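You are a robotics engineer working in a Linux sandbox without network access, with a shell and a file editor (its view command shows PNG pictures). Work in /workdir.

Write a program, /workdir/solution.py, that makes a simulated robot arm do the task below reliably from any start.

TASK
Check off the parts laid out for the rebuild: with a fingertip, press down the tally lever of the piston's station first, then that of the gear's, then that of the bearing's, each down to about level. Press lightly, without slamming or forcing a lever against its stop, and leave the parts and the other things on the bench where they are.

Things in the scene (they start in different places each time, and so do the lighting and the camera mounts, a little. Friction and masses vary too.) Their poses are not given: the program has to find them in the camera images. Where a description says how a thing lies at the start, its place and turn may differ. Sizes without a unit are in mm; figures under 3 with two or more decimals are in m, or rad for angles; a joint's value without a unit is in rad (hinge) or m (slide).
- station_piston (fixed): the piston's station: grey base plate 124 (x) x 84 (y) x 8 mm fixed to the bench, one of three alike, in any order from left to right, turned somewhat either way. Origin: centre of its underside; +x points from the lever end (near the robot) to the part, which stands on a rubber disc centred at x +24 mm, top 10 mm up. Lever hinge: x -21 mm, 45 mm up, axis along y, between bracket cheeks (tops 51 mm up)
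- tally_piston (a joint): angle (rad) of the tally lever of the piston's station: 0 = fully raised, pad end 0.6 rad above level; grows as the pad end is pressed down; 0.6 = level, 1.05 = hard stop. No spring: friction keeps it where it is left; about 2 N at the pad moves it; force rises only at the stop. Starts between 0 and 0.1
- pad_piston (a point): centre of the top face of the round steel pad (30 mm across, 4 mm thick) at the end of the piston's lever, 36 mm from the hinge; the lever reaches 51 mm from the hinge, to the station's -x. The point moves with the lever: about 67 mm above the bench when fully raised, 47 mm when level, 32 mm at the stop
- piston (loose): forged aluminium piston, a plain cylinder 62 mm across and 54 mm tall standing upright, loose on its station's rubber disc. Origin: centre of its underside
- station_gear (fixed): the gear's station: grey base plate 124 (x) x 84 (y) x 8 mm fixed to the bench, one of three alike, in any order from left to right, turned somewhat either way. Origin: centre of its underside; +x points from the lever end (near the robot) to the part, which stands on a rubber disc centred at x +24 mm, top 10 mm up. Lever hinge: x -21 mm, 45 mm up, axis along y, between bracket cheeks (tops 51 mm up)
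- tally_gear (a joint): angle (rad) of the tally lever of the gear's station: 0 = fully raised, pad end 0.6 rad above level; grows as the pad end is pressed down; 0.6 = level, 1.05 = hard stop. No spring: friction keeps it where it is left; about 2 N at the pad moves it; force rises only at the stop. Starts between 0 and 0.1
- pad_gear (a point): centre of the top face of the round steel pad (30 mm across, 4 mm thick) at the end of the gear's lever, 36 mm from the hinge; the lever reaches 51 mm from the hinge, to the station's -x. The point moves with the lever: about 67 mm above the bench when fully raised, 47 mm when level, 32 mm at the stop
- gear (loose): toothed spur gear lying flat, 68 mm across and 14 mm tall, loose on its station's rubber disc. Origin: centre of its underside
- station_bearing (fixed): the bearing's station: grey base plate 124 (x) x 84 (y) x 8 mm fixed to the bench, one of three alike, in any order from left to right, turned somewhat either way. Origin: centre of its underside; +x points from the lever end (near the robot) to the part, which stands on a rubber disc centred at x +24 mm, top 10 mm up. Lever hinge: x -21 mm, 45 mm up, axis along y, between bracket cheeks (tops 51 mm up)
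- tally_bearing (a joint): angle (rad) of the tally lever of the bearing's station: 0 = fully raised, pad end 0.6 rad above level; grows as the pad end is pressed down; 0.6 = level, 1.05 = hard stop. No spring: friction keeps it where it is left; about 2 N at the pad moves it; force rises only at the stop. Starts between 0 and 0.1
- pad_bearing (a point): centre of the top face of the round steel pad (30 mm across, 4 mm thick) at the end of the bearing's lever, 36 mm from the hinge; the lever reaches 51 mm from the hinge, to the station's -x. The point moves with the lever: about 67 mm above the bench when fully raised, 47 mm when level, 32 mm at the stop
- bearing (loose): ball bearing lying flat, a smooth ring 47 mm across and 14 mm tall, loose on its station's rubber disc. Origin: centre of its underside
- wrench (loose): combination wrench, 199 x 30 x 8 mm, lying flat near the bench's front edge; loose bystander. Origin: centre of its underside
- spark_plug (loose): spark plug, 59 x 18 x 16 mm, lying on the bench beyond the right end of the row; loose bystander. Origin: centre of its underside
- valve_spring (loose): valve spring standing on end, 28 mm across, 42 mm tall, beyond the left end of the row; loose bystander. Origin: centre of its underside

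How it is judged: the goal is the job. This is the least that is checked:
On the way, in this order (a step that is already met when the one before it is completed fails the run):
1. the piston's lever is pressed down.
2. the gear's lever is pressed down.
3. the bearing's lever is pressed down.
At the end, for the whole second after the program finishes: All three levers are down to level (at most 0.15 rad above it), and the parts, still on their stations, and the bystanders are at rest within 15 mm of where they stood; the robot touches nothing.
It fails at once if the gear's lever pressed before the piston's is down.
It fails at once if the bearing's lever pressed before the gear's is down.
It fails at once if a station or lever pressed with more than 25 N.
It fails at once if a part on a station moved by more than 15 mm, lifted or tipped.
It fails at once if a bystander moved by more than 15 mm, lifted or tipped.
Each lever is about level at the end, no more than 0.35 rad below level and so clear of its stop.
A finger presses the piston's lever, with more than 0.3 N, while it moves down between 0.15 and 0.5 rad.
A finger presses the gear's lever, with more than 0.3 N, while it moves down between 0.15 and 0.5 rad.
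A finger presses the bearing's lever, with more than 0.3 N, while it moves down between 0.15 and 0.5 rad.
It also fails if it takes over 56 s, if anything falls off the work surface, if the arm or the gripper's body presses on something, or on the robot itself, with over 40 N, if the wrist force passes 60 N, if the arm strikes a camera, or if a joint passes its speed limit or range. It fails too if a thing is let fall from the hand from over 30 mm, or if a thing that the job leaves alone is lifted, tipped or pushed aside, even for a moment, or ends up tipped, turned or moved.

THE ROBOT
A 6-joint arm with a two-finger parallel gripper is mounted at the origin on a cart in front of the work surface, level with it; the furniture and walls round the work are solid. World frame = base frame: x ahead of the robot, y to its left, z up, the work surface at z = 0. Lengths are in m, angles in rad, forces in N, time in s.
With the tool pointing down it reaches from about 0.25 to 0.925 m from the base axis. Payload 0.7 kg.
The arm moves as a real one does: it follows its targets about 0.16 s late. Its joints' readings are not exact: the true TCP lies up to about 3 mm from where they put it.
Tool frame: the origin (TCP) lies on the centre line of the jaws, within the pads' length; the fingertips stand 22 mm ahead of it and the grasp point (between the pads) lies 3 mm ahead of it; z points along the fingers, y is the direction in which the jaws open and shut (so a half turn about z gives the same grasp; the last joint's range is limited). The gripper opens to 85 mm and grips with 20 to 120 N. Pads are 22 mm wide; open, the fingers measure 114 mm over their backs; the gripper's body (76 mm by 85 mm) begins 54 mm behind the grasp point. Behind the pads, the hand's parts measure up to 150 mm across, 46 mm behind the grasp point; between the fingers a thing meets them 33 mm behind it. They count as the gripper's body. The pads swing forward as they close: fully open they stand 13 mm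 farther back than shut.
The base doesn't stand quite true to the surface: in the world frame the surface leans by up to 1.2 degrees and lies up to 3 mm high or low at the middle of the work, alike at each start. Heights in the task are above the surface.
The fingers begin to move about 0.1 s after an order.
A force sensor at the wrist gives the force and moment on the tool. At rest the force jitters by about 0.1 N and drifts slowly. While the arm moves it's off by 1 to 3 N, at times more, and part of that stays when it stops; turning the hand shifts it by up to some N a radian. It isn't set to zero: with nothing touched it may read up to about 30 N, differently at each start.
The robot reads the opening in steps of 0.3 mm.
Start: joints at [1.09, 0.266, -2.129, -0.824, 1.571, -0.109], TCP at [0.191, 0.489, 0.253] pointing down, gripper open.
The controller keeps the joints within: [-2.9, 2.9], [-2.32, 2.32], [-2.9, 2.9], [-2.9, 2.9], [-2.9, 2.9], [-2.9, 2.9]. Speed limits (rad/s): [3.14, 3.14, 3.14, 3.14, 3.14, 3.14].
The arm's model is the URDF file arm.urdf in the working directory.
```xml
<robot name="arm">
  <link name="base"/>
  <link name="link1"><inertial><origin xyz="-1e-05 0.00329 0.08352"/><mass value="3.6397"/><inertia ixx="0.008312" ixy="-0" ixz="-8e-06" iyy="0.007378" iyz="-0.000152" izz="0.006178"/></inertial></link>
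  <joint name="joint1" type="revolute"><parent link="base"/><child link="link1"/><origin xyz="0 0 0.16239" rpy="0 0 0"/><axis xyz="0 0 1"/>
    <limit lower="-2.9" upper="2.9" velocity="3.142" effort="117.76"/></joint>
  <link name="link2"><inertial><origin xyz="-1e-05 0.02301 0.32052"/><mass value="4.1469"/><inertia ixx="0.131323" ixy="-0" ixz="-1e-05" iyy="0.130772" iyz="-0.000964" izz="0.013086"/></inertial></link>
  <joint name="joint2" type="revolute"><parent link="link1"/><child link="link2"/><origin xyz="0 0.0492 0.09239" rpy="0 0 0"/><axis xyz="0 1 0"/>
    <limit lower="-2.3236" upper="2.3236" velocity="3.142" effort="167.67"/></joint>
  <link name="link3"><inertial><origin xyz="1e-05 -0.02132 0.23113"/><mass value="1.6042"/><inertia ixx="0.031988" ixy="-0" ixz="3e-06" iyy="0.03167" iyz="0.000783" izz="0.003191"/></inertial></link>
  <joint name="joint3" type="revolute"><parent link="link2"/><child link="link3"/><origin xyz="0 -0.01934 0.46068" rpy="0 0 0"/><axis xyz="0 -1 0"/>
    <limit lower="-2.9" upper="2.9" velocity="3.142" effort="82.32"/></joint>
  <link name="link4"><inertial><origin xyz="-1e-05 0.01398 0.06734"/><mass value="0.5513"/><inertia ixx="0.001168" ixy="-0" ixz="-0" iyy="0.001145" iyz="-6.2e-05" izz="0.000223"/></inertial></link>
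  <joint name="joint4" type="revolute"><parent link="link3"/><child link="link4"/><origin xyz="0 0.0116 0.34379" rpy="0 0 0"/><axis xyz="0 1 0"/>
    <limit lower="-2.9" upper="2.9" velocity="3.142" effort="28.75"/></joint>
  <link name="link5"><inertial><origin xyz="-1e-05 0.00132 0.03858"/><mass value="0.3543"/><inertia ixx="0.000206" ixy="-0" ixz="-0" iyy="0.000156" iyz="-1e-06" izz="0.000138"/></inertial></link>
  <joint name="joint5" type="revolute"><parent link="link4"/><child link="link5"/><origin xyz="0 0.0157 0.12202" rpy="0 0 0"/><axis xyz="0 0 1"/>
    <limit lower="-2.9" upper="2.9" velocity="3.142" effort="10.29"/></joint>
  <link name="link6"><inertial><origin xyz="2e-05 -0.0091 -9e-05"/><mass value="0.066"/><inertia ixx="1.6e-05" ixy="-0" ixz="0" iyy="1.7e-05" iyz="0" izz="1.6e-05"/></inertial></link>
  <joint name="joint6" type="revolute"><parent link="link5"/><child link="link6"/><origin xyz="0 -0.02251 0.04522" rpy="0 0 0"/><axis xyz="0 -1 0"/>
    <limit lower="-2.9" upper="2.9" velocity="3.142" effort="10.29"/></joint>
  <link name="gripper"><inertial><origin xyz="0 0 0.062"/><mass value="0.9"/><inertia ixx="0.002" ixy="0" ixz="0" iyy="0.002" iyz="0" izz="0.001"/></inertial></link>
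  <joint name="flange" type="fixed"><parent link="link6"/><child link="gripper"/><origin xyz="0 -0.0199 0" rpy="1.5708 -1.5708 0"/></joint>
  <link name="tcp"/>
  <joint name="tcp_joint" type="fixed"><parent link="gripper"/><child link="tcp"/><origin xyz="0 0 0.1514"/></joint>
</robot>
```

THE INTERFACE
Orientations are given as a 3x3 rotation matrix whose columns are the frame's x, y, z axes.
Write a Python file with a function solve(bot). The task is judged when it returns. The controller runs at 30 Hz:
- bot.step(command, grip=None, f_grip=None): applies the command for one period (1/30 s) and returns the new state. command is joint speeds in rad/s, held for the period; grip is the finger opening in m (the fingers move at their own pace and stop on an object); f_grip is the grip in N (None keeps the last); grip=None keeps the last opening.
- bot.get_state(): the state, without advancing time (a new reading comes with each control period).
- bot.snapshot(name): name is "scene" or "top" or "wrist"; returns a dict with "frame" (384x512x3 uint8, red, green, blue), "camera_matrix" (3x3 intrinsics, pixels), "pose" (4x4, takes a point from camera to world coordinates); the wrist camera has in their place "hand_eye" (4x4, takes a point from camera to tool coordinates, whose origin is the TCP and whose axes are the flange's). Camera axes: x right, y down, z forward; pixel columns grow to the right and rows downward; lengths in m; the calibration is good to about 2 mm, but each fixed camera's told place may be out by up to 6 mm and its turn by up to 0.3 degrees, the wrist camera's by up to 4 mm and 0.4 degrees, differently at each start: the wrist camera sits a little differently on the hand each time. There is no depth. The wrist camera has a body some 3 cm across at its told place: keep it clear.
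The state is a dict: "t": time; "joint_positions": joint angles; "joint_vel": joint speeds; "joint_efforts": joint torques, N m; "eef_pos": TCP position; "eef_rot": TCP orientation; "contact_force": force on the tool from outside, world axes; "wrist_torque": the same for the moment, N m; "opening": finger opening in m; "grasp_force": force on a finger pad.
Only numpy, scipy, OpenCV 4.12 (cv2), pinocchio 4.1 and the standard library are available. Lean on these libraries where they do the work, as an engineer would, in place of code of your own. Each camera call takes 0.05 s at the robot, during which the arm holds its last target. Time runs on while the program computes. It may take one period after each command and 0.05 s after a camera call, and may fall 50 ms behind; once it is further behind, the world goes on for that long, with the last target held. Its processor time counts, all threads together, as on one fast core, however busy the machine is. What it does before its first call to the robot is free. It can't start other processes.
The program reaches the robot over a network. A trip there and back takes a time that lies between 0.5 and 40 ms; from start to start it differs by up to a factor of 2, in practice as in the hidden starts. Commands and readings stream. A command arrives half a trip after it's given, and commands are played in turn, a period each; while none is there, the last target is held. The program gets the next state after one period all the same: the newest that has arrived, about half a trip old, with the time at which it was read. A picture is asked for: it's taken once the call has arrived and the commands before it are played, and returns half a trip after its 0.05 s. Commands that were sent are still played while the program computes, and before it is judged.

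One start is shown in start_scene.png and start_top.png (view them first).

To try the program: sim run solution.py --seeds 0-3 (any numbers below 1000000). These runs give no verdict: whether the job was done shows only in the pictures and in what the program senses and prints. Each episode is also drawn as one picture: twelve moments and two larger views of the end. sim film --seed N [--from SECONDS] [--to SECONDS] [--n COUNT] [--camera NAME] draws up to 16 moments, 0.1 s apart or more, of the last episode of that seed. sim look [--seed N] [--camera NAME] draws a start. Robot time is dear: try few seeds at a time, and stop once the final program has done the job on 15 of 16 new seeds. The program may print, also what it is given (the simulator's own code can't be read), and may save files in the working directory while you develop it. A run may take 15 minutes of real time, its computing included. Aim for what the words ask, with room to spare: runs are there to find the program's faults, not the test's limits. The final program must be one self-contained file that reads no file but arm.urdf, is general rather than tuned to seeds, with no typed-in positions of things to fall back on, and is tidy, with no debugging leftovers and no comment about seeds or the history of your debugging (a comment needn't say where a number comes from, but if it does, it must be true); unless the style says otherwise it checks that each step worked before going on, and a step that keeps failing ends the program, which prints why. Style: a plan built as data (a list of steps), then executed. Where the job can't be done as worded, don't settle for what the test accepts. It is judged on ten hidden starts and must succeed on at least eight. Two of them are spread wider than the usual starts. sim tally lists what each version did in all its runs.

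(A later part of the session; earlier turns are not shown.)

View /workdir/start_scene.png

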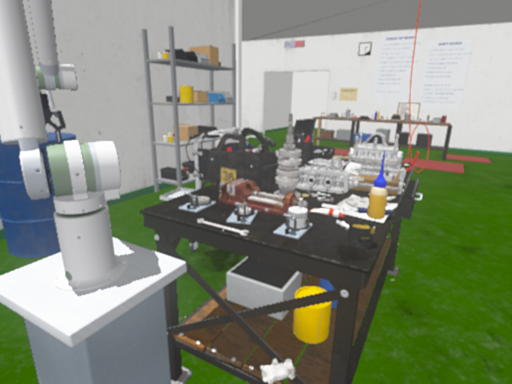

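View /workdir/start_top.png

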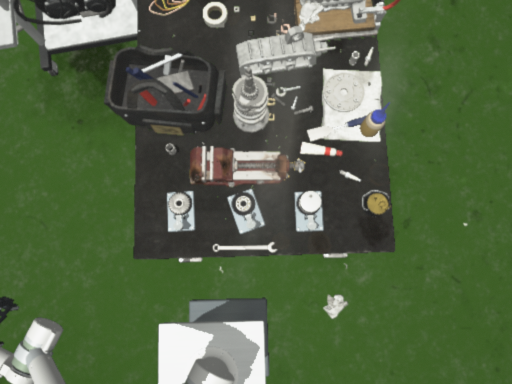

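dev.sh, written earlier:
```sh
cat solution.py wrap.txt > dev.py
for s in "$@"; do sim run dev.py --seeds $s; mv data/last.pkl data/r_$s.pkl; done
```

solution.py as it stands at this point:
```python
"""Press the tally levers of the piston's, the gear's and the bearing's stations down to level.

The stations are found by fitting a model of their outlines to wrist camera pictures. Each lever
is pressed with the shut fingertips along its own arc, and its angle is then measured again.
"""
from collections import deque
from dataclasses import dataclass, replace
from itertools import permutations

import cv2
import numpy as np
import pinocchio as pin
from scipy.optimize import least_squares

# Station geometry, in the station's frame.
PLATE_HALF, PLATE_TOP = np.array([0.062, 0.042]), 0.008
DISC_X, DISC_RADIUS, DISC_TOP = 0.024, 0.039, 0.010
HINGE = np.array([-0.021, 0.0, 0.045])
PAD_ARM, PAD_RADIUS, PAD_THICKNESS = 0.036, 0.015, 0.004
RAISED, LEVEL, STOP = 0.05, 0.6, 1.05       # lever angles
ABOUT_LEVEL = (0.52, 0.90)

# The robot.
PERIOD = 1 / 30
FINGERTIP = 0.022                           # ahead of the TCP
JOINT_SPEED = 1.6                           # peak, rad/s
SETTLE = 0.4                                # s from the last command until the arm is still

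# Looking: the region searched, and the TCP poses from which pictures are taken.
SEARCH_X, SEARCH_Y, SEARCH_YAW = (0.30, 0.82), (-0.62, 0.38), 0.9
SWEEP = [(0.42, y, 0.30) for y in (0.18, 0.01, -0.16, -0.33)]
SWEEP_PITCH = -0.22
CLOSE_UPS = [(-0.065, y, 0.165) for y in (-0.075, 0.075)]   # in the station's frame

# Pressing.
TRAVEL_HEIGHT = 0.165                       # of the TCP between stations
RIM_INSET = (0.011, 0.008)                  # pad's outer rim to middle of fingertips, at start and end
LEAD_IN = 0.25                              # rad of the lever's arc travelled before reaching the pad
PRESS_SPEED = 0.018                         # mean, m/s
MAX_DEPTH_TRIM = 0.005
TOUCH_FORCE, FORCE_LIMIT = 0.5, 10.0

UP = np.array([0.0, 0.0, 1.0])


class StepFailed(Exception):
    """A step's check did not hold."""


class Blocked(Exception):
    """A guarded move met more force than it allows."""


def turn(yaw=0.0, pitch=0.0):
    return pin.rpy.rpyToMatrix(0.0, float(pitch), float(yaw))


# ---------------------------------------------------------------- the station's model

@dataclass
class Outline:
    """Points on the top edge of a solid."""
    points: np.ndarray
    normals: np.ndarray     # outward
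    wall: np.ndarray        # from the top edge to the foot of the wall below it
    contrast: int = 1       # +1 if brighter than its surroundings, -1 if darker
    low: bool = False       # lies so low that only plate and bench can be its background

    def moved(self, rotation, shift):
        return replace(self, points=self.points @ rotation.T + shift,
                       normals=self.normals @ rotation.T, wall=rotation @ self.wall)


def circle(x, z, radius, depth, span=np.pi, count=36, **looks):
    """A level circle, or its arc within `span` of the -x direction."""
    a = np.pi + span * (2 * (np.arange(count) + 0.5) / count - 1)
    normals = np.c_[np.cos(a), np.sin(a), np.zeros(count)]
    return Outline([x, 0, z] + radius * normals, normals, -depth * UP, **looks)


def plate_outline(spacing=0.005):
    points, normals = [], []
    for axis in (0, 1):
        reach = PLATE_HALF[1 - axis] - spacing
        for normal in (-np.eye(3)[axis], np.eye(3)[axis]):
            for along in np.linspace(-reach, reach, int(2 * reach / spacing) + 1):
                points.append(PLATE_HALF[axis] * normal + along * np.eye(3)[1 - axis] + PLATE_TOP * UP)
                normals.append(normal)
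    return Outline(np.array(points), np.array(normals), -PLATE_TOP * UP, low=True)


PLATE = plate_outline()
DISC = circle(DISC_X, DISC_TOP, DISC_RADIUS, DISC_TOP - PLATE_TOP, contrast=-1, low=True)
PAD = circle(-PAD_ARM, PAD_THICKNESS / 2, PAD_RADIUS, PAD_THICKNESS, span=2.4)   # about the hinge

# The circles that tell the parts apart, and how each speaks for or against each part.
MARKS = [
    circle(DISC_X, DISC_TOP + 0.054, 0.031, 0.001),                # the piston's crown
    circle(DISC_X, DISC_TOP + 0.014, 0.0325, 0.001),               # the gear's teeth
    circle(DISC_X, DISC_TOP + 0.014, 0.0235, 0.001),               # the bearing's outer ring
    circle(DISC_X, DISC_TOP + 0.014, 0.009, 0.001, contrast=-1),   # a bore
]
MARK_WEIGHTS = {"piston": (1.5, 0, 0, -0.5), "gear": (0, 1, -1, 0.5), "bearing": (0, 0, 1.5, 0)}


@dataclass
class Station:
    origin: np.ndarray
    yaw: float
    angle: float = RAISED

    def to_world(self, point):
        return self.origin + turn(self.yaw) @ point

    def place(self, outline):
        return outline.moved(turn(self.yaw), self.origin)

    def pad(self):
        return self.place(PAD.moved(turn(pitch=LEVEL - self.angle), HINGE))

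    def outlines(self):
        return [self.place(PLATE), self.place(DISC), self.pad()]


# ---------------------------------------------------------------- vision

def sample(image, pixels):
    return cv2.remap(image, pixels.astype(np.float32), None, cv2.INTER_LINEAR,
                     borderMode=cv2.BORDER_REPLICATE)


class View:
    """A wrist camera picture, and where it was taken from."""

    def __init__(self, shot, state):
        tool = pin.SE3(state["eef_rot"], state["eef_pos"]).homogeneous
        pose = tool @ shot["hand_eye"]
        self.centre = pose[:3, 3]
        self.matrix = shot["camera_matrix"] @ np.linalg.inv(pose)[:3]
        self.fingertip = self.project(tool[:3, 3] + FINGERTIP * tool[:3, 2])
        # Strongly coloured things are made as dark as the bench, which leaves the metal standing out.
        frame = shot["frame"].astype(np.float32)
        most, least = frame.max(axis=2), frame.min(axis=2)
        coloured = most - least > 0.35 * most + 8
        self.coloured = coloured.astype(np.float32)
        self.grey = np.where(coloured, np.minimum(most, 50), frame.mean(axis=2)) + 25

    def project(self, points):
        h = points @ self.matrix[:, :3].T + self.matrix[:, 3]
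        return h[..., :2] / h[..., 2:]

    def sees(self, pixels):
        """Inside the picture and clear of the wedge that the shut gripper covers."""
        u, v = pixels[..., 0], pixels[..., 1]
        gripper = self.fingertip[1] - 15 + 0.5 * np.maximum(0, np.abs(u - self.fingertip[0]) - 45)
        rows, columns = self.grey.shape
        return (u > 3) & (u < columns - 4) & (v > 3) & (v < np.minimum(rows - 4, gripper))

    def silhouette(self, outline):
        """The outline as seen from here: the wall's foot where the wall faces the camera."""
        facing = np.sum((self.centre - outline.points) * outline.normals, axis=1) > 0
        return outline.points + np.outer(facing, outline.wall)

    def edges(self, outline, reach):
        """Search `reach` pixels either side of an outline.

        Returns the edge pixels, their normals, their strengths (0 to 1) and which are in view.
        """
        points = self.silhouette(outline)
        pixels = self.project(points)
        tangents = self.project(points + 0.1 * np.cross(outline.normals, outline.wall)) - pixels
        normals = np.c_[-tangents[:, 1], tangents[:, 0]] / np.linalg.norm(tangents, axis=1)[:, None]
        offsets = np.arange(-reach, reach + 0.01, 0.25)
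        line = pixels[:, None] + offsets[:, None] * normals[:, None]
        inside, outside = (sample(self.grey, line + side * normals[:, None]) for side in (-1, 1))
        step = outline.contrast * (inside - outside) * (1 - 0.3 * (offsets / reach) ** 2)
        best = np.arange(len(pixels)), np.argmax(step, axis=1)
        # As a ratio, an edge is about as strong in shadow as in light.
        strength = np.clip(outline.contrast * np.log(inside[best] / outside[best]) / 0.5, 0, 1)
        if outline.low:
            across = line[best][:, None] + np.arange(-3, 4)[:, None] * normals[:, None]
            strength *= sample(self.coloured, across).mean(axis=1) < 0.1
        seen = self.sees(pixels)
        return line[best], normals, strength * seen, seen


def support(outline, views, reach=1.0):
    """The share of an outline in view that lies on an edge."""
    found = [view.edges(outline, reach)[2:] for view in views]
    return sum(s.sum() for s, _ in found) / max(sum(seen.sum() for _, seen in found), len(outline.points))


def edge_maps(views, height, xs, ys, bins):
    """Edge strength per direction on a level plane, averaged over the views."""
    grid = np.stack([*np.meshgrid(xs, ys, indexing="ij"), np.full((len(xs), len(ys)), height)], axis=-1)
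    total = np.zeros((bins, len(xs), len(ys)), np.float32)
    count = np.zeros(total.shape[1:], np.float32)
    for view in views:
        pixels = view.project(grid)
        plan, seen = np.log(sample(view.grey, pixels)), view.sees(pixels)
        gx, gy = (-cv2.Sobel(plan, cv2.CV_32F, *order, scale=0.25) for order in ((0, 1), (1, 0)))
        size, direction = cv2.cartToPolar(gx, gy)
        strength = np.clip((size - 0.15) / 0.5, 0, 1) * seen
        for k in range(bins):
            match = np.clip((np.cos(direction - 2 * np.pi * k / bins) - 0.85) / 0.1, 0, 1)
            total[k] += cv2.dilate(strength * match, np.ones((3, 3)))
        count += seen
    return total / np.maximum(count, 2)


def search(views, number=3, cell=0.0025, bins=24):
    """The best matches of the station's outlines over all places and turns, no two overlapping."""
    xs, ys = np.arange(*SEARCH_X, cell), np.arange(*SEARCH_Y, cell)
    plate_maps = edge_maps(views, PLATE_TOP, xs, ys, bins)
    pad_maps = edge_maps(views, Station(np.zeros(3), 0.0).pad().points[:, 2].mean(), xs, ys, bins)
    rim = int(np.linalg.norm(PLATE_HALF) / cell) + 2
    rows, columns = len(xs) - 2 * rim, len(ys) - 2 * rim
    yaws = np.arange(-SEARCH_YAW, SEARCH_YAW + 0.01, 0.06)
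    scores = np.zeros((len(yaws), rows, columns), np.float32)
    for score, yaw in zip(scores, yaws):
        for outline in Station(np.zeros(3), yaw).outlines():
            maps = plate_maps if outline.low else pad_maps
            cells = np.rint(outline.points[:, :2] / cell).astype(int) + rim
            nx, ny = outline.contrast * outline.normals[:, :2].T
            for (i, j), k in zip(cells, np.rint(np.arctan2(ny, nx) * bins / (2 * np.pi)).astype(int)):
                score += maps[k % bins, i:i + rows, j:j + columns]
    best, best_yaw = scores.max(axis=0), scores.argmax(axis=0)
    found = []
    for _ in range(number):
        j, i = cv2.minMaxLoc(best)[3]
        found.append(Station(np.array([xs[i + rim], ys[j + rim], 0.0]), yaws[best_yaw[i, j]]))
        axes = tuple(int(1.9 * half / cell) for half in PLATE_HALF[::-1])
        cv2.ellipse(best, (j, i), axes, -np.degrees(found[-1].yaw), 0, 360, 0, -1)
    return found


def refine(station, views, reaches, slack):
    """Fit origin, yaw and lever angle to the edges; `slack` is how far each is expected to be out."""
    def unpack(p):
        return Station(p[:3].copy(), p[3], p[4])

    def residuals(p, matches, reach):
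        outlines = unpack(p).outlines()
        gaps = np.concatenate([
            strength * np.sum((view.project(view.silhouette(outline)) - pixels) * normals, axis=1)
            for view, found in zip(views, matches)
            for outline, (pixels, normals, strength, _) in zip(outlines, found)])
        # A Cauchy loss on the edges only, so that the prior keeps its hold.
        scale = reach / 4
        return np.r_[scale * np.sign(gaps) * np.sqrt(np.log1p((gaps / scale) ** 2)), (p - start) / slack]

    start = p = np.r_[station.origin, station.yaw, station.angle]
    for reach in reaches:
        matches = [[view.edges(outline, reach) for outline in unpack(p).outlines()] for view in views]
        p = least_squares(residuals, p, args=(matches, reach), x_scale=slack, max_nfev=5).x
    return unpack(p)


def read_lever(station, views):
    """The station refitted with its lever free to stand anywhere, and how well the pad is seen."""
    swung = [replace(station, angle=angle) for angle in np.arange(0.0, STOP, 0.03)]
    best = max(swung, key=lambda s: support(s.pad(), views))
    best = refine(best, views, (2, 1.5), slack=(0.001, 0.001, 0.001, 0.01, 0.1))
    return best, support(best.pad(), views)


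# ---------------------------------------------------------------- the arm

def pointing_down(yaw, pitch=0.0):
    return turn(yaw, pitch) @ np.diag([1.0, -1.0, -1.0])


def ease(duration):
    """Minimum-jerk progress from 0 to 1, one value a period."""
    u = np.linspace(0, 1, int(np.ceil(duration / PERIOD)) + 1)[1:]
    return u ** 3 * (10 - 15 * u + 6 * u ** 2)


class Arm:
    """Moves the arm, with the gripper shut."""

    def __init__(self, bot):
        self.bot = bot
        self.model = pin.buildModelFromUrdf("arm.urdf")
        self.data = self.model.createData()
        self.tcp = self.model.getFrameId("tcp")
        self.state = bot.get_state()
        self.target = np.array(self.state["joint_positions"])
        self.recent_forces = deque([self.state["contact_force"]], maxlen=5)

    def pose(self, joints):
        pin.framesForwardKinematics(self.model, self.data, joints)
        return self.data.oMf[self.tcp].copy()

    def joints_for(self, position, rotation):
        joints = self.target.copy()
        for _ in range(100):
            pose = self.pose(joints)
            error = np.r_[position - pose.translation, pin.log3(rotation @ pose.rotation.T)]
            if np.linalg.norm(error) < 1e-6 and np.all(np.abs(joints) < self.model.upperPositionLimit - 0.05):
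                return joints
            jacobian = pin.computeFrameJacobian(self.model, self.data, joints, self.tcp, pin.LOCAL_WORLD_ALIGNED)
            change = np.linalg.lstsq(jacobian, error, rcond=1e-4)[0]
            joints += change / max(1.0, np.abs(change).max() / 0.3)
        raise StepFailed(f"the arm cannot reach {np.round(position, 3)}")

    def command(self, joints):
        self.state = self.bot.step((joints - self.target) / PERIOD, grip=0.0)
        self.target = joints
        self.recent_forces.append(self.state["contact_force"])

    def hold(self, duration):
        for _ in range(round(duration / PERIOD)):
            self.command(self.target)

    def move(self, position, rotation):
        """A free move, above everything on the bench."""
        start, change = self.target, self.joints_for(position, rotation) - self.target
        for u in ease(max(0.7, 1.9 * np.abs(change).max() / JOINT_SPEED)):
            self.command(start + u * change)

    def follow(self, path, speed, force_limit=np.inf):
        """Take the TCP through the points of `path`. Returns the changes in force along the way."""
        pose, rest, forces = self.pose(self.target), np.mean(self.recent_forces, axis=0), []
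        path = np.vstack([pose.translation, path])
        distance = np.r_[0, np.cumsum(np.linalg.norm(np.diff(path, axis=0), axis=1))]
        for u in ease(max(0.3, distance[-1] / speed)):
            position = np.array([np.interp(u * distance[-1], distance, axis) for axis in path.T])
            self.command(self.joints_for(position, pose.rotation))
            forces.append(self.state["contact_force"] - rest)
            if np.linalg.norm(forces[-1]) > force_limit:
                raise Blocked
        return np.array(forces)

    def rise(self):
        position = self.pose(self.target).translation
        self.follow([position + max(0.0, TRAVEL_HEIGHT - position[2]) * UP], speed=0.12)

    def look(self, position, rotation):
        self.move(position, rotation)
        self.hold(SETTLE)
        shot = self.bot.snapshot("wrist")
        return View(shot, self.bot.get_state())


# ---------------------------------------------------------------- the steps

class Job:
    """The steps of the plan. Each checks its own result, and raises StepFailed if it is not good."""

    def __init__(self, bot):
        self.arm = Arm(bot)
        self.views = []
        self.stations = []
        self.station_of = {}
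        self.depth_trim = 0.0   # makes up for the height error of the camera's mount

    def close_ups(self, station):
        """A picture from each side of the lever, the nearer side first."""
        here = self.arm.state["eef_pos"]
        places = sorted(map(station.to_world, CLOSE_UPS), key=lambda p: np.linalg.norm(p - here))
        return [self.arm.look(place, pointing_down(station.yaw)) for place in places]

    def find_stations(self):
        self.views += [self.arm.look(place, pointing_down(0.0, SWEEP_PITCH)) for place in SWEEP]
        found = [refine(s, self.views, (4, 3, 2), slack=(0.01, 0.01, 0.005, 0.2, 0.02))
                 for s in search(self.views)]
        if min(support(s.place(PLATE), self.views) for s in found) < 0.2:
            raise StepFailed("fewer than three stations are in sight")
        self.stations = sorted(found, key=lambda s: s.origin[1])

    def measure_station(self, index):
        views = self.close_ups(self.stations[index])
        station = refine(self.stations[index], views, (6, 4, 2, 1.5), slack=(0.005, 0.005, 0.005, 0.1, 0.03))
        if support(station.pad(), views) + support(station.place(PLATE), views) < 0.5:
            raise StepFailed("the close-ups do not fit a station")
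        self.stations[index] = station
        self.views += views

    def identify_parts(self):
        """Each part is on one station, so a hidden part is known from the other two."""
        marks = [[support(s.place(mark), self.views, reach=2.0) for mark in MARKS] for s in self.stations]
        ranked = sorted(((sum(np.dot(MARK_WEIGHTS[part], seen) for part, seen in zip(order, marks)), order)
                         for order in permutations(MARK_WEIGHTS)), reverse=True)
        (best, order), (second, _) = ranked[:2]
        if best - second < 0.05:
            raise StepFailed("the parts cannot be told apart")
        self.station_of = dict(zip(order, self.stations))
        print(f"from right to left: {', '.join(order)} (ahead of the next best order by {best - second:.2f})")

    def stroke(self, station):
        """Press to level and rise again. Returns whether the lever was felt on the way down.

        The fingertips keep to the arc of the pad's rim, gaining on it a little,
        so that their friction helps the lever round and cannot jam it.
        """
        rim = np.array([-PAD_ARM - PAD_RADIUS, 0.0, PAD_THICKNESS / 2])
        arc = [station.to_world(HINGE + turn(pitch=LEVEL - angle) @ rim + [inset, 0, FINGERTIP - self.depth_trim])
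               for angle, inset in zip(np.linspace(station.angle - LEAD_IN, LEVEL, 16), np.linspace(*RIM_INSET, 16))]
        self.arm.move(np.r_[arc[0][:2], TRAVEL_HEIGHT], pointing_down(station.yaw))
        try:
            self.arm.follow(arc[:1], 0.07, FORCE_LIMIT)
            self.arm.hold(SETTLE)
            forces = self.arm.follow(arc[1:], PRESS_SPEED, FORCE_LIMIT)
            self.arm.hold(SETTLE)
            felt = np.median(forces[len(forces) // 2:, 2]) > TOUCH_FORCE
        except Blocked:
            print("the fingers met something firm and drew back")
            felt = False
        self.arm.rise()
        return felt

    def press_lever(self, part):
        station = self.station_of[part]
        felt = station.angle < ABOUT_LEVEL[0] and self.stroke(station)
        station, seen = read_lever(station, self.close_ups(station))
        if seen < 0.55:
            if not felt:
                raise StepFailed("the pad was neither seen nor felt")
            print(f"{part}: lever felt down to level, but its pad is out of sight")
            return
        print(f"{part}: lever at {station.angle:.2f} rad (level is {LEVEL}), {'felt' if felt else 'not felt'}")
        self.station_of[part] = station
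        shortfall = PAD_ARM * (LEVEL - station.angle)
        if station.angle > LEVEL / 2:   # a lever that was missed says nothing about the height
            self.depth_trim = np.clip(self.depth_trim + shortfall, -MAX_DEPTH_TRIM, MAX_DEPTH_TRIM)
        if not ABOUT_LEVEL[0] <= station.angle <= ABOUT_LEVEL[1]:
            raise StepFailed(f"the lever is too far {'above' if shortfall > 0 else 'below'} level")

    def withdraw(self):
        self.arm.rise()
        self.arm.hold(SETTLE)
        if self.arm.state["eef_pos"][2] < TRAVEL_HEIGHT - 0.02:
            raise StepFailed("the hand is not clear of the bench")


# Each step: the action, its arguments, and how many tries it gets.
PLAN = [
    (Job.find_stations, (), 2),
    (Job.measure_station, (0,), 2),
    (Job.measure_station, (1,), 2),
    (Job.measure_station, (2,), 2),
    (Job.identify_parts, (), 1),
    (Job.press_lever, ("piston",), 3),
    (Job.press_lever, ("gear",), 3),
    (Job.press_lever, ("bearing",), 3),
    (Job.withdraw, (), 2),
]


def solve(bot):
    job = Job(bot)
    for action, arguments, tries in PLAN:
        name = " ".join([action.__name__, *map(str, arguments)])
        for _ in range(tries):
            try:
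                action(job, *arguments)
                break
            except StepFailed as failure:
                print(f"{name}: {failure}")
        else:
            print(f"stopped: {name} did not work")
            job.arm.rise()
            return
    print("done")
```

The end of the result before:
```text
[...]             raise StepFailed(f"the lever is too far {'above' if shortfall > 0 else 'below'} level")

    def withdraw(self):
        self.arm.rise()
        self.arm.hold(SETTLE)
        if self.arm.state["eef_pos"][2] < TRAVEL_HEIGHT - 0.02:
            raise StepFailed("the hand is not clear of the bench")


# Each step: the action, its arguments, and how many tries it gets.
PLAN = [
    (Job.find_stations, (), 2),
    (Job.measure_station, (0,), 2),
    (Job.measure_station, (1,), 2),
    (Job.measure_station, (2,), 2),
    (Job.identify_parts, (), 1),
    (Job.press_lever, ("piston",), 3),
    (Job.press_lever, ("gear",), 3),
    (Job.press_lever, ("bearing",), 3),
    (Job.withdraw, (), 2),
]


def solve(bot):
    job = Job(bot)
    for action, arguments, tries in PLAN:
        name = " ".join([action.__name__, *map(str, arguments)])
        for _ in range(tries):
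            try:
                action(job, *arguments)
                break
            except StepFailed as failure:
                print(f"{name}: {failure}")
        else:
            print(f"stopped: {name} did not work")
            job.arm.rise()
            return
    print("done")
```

```bash
cd /workdir; sed -i 's/helps the lever round and cannot jam it/helps the lever round instead of holding it back/' solution.py; sim run solution.py --seeds 5000-5003
```

```text
seed 5000: ran (40.53 s, 0.42 s of it while the program computed)
  peaks (forces smoothed over 0.04 s; joint_speed as a share of its limit): {'wrist_N': 2.22, 'joint_speed': 0.47}
  printed:
    from right to left: gear, bearing, piston (ahead of the next best order by 2.10)
    piston: lever at 0.65 rad (level is 0.6), felt
    gear: lever at 0.61 rad (level is 0.6), felt
    bearing: lever at 0.61 rad (level is 0.6), felt
    done
seed 5001: ran (38.84 s, 0.67 s of it while the program computed)
  peaks (forces smoothed over 0.04 s; joint_speed as a share of its limit): {'wrist_N': 2.76, 'joint_speed': 0.48}
  printed:
    from right to left: gear, piston, bearing (ahead of the next best order by 1.76)
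    piston: lever at 0.62 rad (level is 0.6), felt
    gear: lever at 0.65 rad (level is 0.6), felt
    bearing: lever at 0.55 rad (level is 0.6), felt
    done
seed 5002: ran (40.44 s, 0.86 s of it while the program computed)
  peaks (forces smoothed over 0.04 s; joint_speed as a share of its limit): {'wrist_N': 2.27, 'joint_speed': 0.49}
  printed:
    from right to left: piston, bearing, gear (ahead of the next best order by 2.17)
    piston: lever at 0.67 rad (level is 0.6), felt
    gear: lever at 0.59 rad (level is 0.6), felt
    bearing: lever at 0.60 rad (level is 0.6), felt
    done
seed 5003: ran (38.23 s, 0.28 s of it while the program computed)
  peaks (forces smoothed over 0.04 s; joint_speed as a share of its limit): {'wrist_N': 3.13, 'joint_speed': 0.47}
  printed:
    from right to left: bearing, gear, piston (ahead of the next best order by 1.37)
    piston: lever at 0.57 rad (level is 0.6), felt
    gear: lever at 0.60 rad (level is 0.6), felt
    bearing: lever at 0.59 rad (level is 0.6), felt
    done
seed 5000 drawn, picture: /workdir/pics/film_20_5000.png
seed 5001 drawn, picture: /workdir/pics/film_20_5001.png
seed 5002 drawn, picture: /workdir/pics/film_20_5002.png
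seed 5003 drawn, picture: /workdir/pics/film_20_5003.png
4 run
```

```bash
cd /workdir; sim run solution.py --seeds 5004-5009 | grep -v printed; sim run solution.py --seeds 5010-5015 | grep -v printed
```

```text
seed 5004: ran (38.68 s, 0.88 s of it while the program computed)
  peaks (forces smoothed over 0.04 s; joint_speed as a share of its limit): {'wrist_N': 2.83, 'joint_speed': 0.47}
    from right to left: bearing, gear, piston (ahead of the next best order by 1.96)
    piston: lever at 0.54 rad (level is 0.6), felt
    gear: lever at 0.61 rad (level is 0.6), felt
    bearing: lever at 0.60 rad (level is 0.6), felt
    done
seed 5005: ran (41.78 s, 0.88 s of it while the program computed)
  peaks (forces smoothed over 0.04 s; joint_speed as a share of its limit): {'wrist_N': 2.59, 'joint_speed': 0.47}
    from right to left: bearing, piston, gear (ahead of the next best order by 1.82)
    piston: lever at 0.54 rad (level is 0.6), felt
    gear: lever at 0.62 rad (level is 0.6), felt
    bearing: lever at 0.61 rad (level is 0.6), felt
    done
seed 5006: ran (39.24 s, 1.0 s of it while the program computed)
  peaks (forces smoothed over 0.04 s; joint_speed as a share of its limit): {'wrist_N': 2.22, 'joint_speed': 0.48}
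    from right to left: gear, piston, bearing (ahead of the next best order by 1.97)
    piston: lever at 0.59 rad (level is 0.6), felt
    gear: lever at 0.59 rad (level is 0.6), felt
    bearing: lever at 0.62 rad (level is 0.6), felt
    done
seed 5007: ran (39.23 s, 0.82 s of it while the program computed)
  peaks (forces smoothed over 0.04 s; joint_speed as a share of its limit): {'wrist_N': 2.22, 'joint_speed': 0.47}
    from right to left: piston, bearing, gear (ahead of the next best order by 1.92)
    piston: lever at 0.60 rad (level is 0.6), felt
    gear: lever at 0.61 rad (level is 0.6), felt
    bearing: lever at 0.62 rad (level is 0.6), felt
    done
seed 5008: ran (38.43 s, 0.36 s of it while the program computed)
  peaks (forces smoothed over 0.04 s; joint_speed as a share of its limit): {'wrist_N': 2.63, 'joint_speed': 0.47}
    from right to left: gear, bearing, piston (ahead of the next best order by 2.17)
    piston: lever at 0.56 rad (level is 0.6), felt
    gear: lever at 0.59 rad (level is 0.6), felt
    bearing: lever at 0.62 rad (level is 0.6), felt
    done
seed 5009: ran (40.34 s, 0.67 s of it while the program computed)
  peaks (forces smoothed over 0.04 s; joint_speed as a share of its limit): {'wrist_N': 2.24, 'joint_speed': 0.47}
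    from right to left: gear, piston, bearing (ahead of the next best order by 2.00)
    piston: lever at 0.59 rad (level is 0.6), felt
    gear: lever at 0.61 rad (level is 0.6), felt
    bearing: lever at 0.56 rad (level is 0.6), felt
    done
seed 5004 drawn, picture: /workdir/pics/film_26_5004.png
seed 5005 drawn, picture: /workdir/pics/film_26_5005.png
seed 5006 drawn, picture: /workdir/pics/film_26_5006.png
seed 5007 drawn, picture: /workdir/pics/film_26_5007.png
seed 5008 drawn, picture: /workdir/pics/film_26_5008.png
seed 5009 drawn, picture: /workdir/pics/film_26_5009.png
6 run
seed 5010: ran (40.46 s, 0.34 s of it while the program computed)
  peaks (forces smoothed over 0.04 s; joint_speed as a share of its limit): {'wrist_N': 2.23, 'joint_speed': 0.47}
    from right to left: bearing, piston, gear (ahead of the next best order by 2.28)
    piston: lever at 0.53 rad (level is 0.6), not felt
    gear: lever at 0.58 rad (level is 0.6), felt
    bearing: lever at 0.63 rad (level is 0.6), felt
    done
seed 5011: ran (38.39 s, 0.35 s of it while the program computed)
  peaks (forces smoothed over 0.04 s; joint_speed as a share of its limit): {'wrist_N': 2.22, 'joint_speed': 0.47}
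    from right to left: bearing, gear, piston (ahead of the next best order by 2.15)
    piston: lever at 0.59 rad (level is 0.6), felt
    gear: lever at 0.59 rad (level is 0.6), felt
    bearing: lever at 0.60 rad (level is 0.6), felt
    done
seed 5012: ran (39.42 s, 0.47 s of it while the program computed)
  peaks (forces smoothed over 0.04 s; joint_speed as a share of its limit): {'wrist_N': 2.84, 'joint_speed': 0.48}
    from right to left: gear, bearing, piston (ahead of the next best order by 2.13)
    piston: lever at 0.65 rad (level is 0.6), felt
    gear: lever at 0.63 rad (level is 0.6), felt
    bearing: lever at 0.56 rad (level is 0.6), felt
    done
seed 5013: ran (39.34 s, 0.57 s of it while the program computed)
  peaks (forces smoothed over 0.04 s; joint_speed as a share of its limit): {'wrist_N': 2.22, 'joint_speed': 0.48}
    from right to left: piston, gear, bearing (ahead of the next best order by 1.92)
    piston: lever at 0.54 rad (level is 0.6), felt
    gear: lever at 0.59 rad (level is 0.6), felt
    bearing: lever at 0.60 rad (level is 0.6), felt
    done
seed 5014: ran (39.01 s, 0.9 s of it while the program computed)
  peaks (forces smoothed over 0.04 s; joint_speed as a share of its limit): {'wrist_N': 2.81, 'joint_speed': 0.47}
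    from right to left: gear, bearing, piston (ahead of the next best order by 2.11)
    piston: lever at 0.55 rad (level is 0.6), felt
    gear: lever at 0.61 rad (level is 0.6), felt
    bearing: lever at 0.58 rad (level is 0.6), felt
    done
seed 5015: ran (49.17 s, 0.38 s of it while the program computed)
  peaks (forces smoothed over 0.04 s; joint_speed as a share of its limit): {'wrist_N': 2.22, 'joint_speed': 0.48}
    from right to left: piston, bearing, gear (ahead of the next best order by 1.90)
    piston: lever at 0.50 rad (level is 0.6), felt
    press_lever piston: the lever is too far above level
    piston: lever at 0.59 rad (level is 0.6), not felt
    gear: lever at 0.60 rad (level is 0.6), felt
    bearing: lever at 0.61 rad (level is 0.6), felt
    done
seed 5010 drawn, picture: /workdir/pics/film_32_5010.png
seed 5011 drawn, picture: /workdir/pics/film_32_5011.png
seed 5012 drawn, picture: /workdir/pics/film_32_5012.png
seed 5013 drawn, picture: /workdir/pics/film_32_5013.png
seed 5014 drawn, picture: /workdir/pics/film_32_5014.png
seed 5015 drawn, picture: /workdir/pics/film_32_5015.png
6 run
```

```bash
cd /workdir; for s in $(seq 5000 5015); do p=$(sim look --seed $s --camera top | awk '{print $2}'); mv $p data/top_$s.png; done; python -c "
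import cv2,numpy as np,glob
T=[]
for s in range(5000,5016):
    a=cv2.resize(cv2.imread(f'data/top_{s}.png'),(600,450))[150:320,120:480]
    b=cv2.convertScaleAbs(cv2.imread(glob.glob(f'pics/film_*_{s}.png')[0])[675:,600:][150:320,120:480],alpha=1.5)
    T.append(cv2.putText(np.hstack([a,b]),str(s),(2,165),0,.6,(0,255,255)))
cv2.imwrite('m.png',np.vstack([np.hstack(T[i:i+2]) for i in range(0,16,2)]))"
bash dev.sh 5010; python t2.py 5010
```

View /workdir/m.png

View /workdir/a_5010.png

```text
seed 5010: ran (40.54 s, 0.42 s of it while the program computed)
  peaks (forces smoothed over 0.04 s; joint_speed as a share of its limit): {'wrist_N': 2.23, 'joint_speed': 0.47}
  printed:
    from right to left: bearing, piston, gear (ahead of the next best order by 2.29)
    piston: lever at 0.53 rad (level is 0.6), felt
    gear: lever at 0.58 rad (level is 0.6), felt
    bearing: lever at 0.63 rad (level is 0.6), felt
    done
seed 5010 drawn, picture: /workdir/pics/film_33_5010.png
1 run
5010 [ 0.5426 -0.391  -0.0023] [ 0.5447 -0.3899 -0.0041] 0.15 -0.01 [0.86, 0.9, 0.87] [0.37 0.26 1.   1.  ]
    after 0.63 0.9 [0.21 0.22 0.28 0.4  0.48 0.64 0.91 0.87 0.47 0.21 0.21]
5010 [ 0.4642 -0.0971  0.0037] [ 4.653e-01 -9.710e-02  4.000e-04] -0.02 0.025 [0.65, 0.41, 0.91] [0.89 0.5  0.23 0.11]
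    after 0.53 0.93 [0.29 0.31 0.41 0.51 0.68 0.93 0.92 0.61 0.3  0.25 0.19]
5010 [0.6117 0.1589 0.0017] [6.111e-01 1.607e-01 6.000e-04] -0.29 -0.017 [0.88, 0.62, 0.84] [0.25 0.83 0.1  0.98]
    after 0.58 0.9 [0.22 0.22 0.29 0.39 0.5  0.77 0.9  0.76 0.33 0.19 0.14]
```

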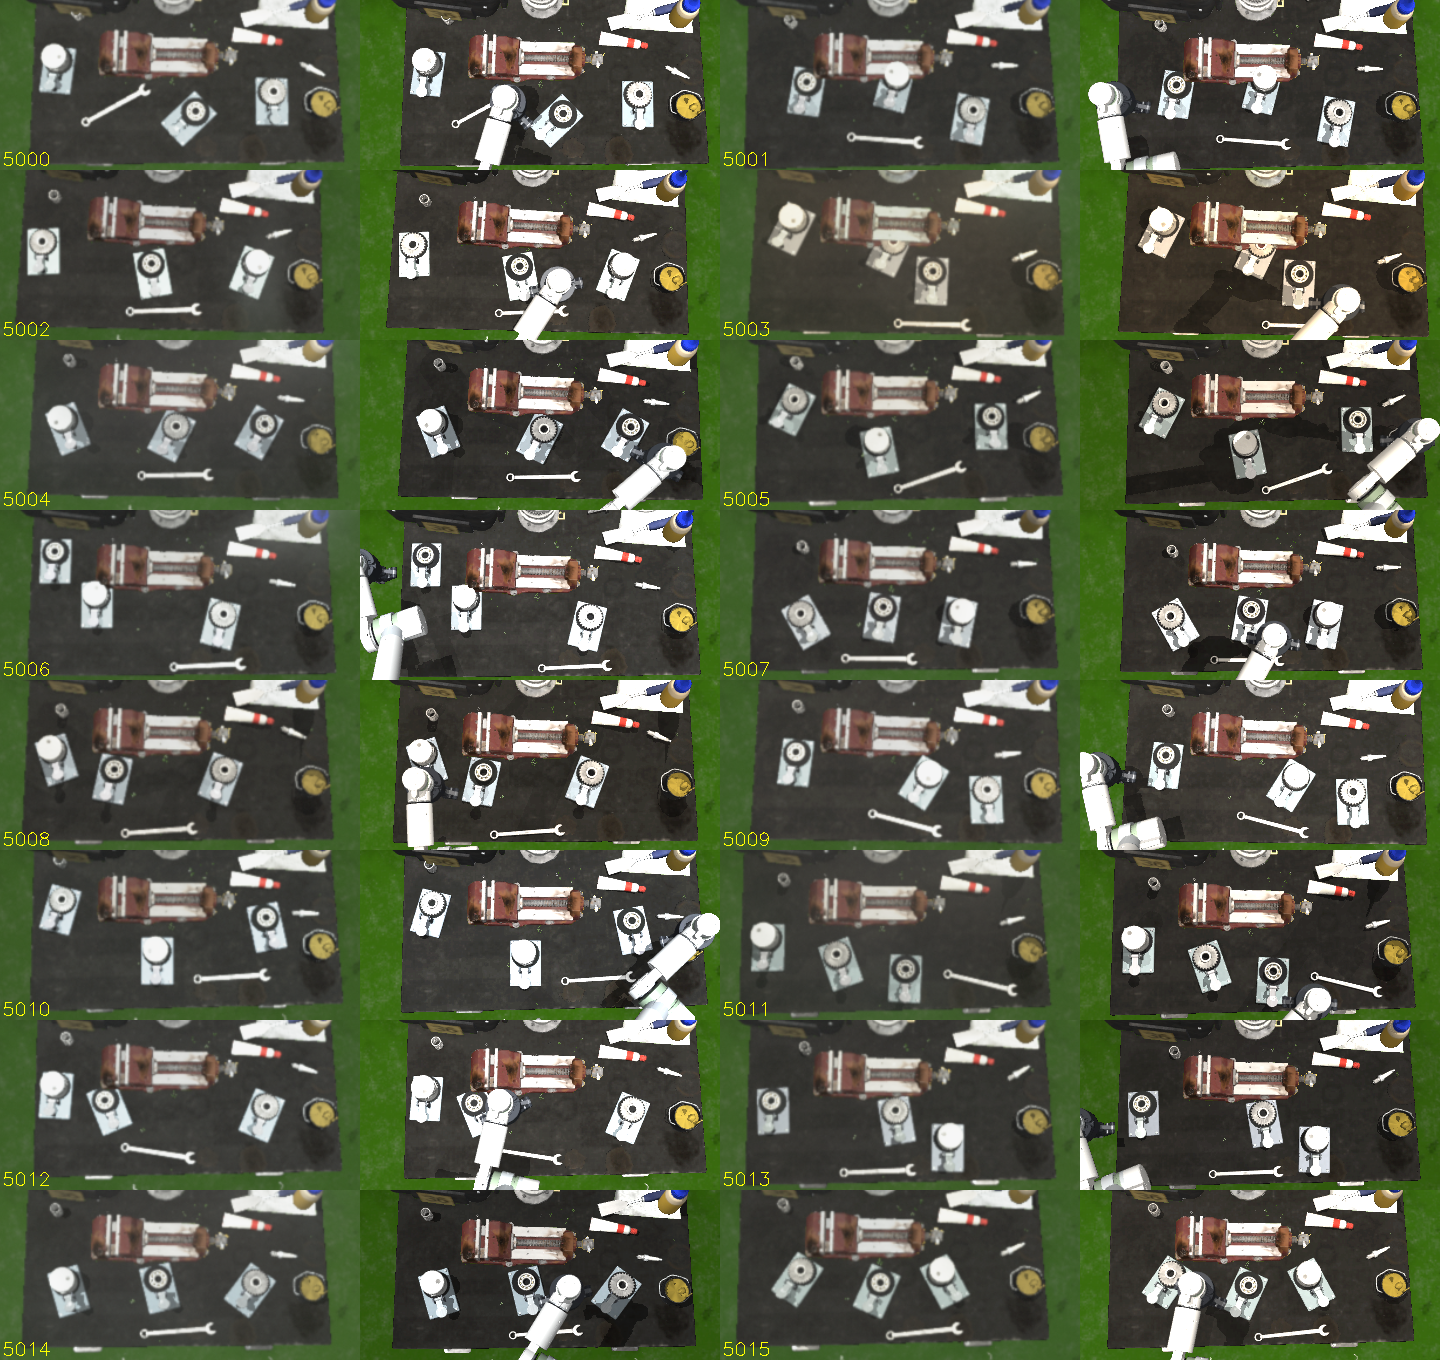

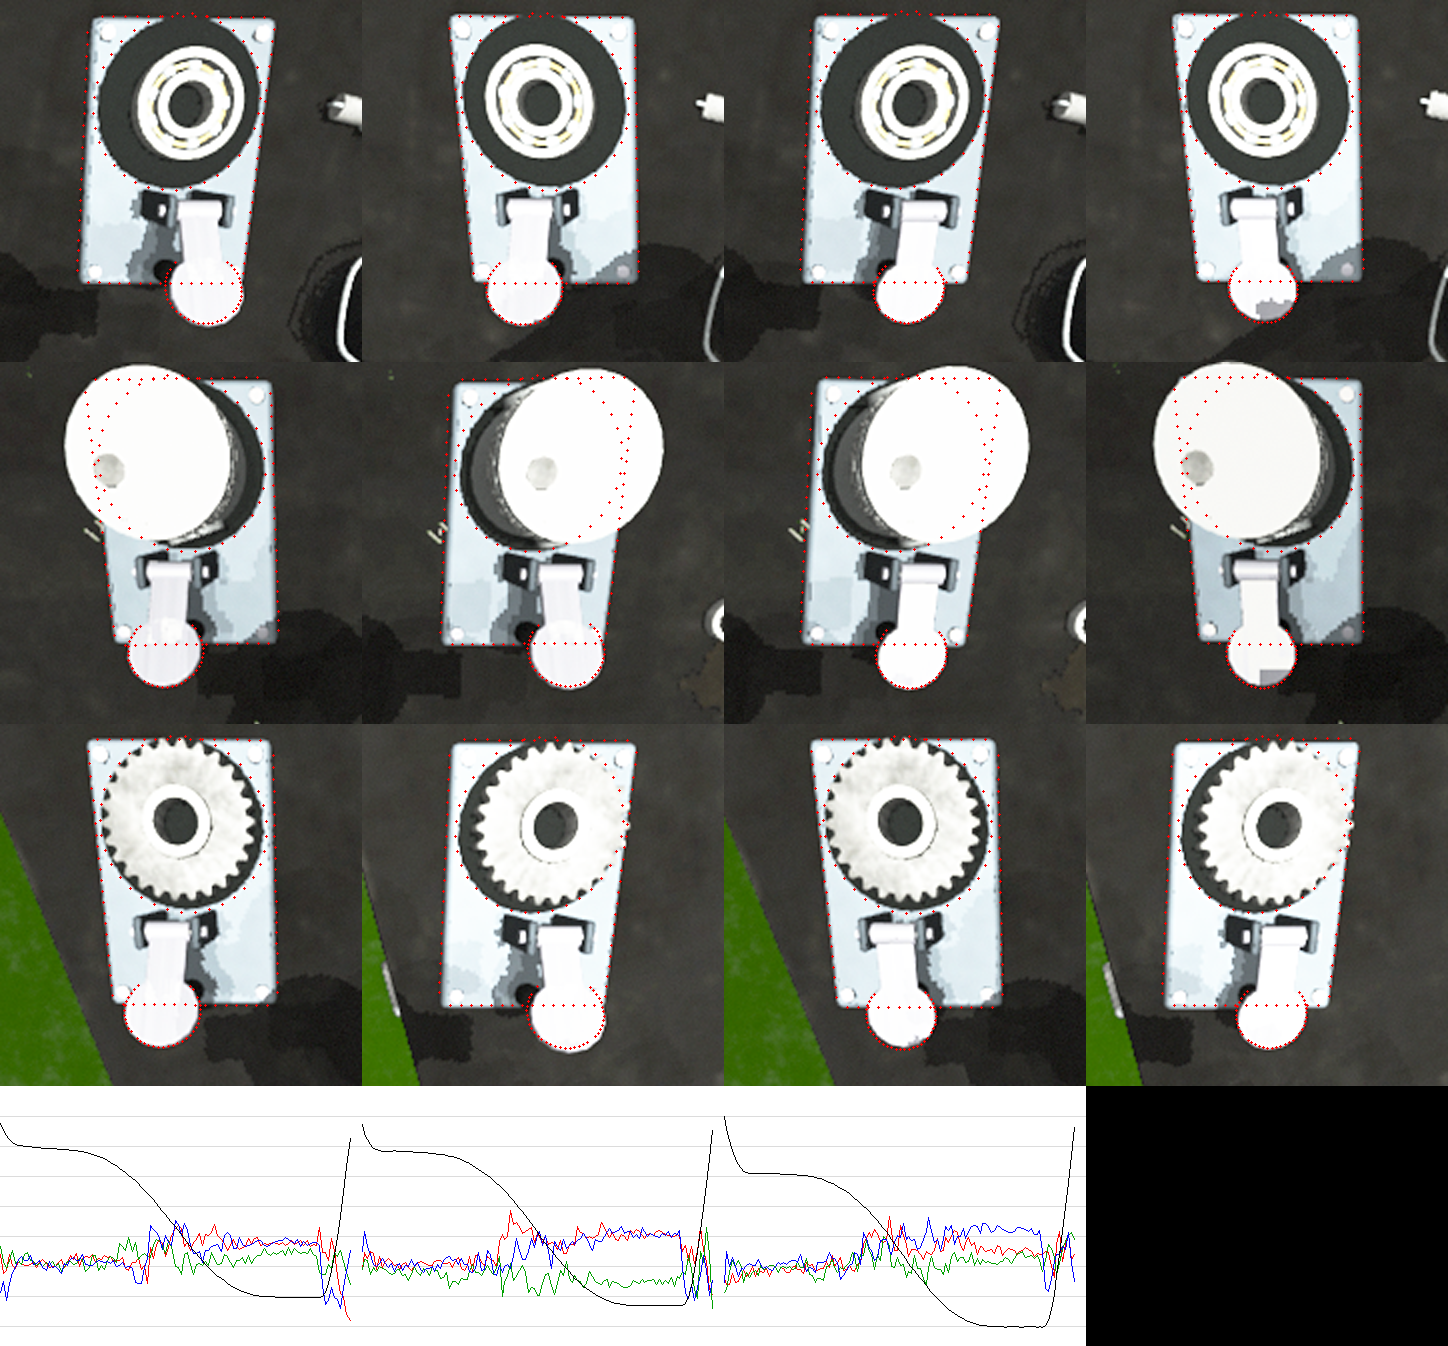

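```bash
cd /workdir; sim tally; rm -rf probe.py vis.py t1.py t2.py dev.py dev.sh wrap.txt fault.py m.png m0.png m1.png a_*.png data __pycache__; ls
```

```text
version 1, probe.py: 1 runs, on seeds 0; peak wrist force 0 N, highest fall 0 mm, largest shift of a thing to be left alone 0 mm
version 2, probe.py: 2 runs, on seeds 2-3; peak wrist force 2 N, highest fall 0 mm, largest shift of a thing to be left alone 0 mm
version 3, probe.py: 4 runs, on seeds 10,17,23,40; peak wrist force 2 N, highest fall 0 mm, largest shift of a thing to be left alone 0 mm
version 4, dev.py: 4 runs, on seeds 0,10,40,43; peak wrist force 4 N, highest fall 0 mm, largest shift of a thing to be left alone 0 mm
version 5, dev.py: 4 runs, on seeds 127,140-141,173; peak wrist force 3 N, highest fall 0 mm, largest shift of a thing to be left alone 0 mm
version 6, fault.py: 1 runs, on seeds 173; peak wrist force 3 N, highest fall 0 mm, largest shift of a thing to be left alone 0 mm
version 7, solution.py as it stands: 16 runs, on seeds 5000-5015; peak wrist force 3 N, highest fall 0 mm, largest shift of a thing to be left alone 0 mm
version 8, dev.py: 1 runs, on seeds 5010; peak wrist force 2 N, highest fall 0 mm, largest shift of a thing to be left alone 0 mm
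arm.urdf
pics
solution.py
start_scene.png
start_top.png
```

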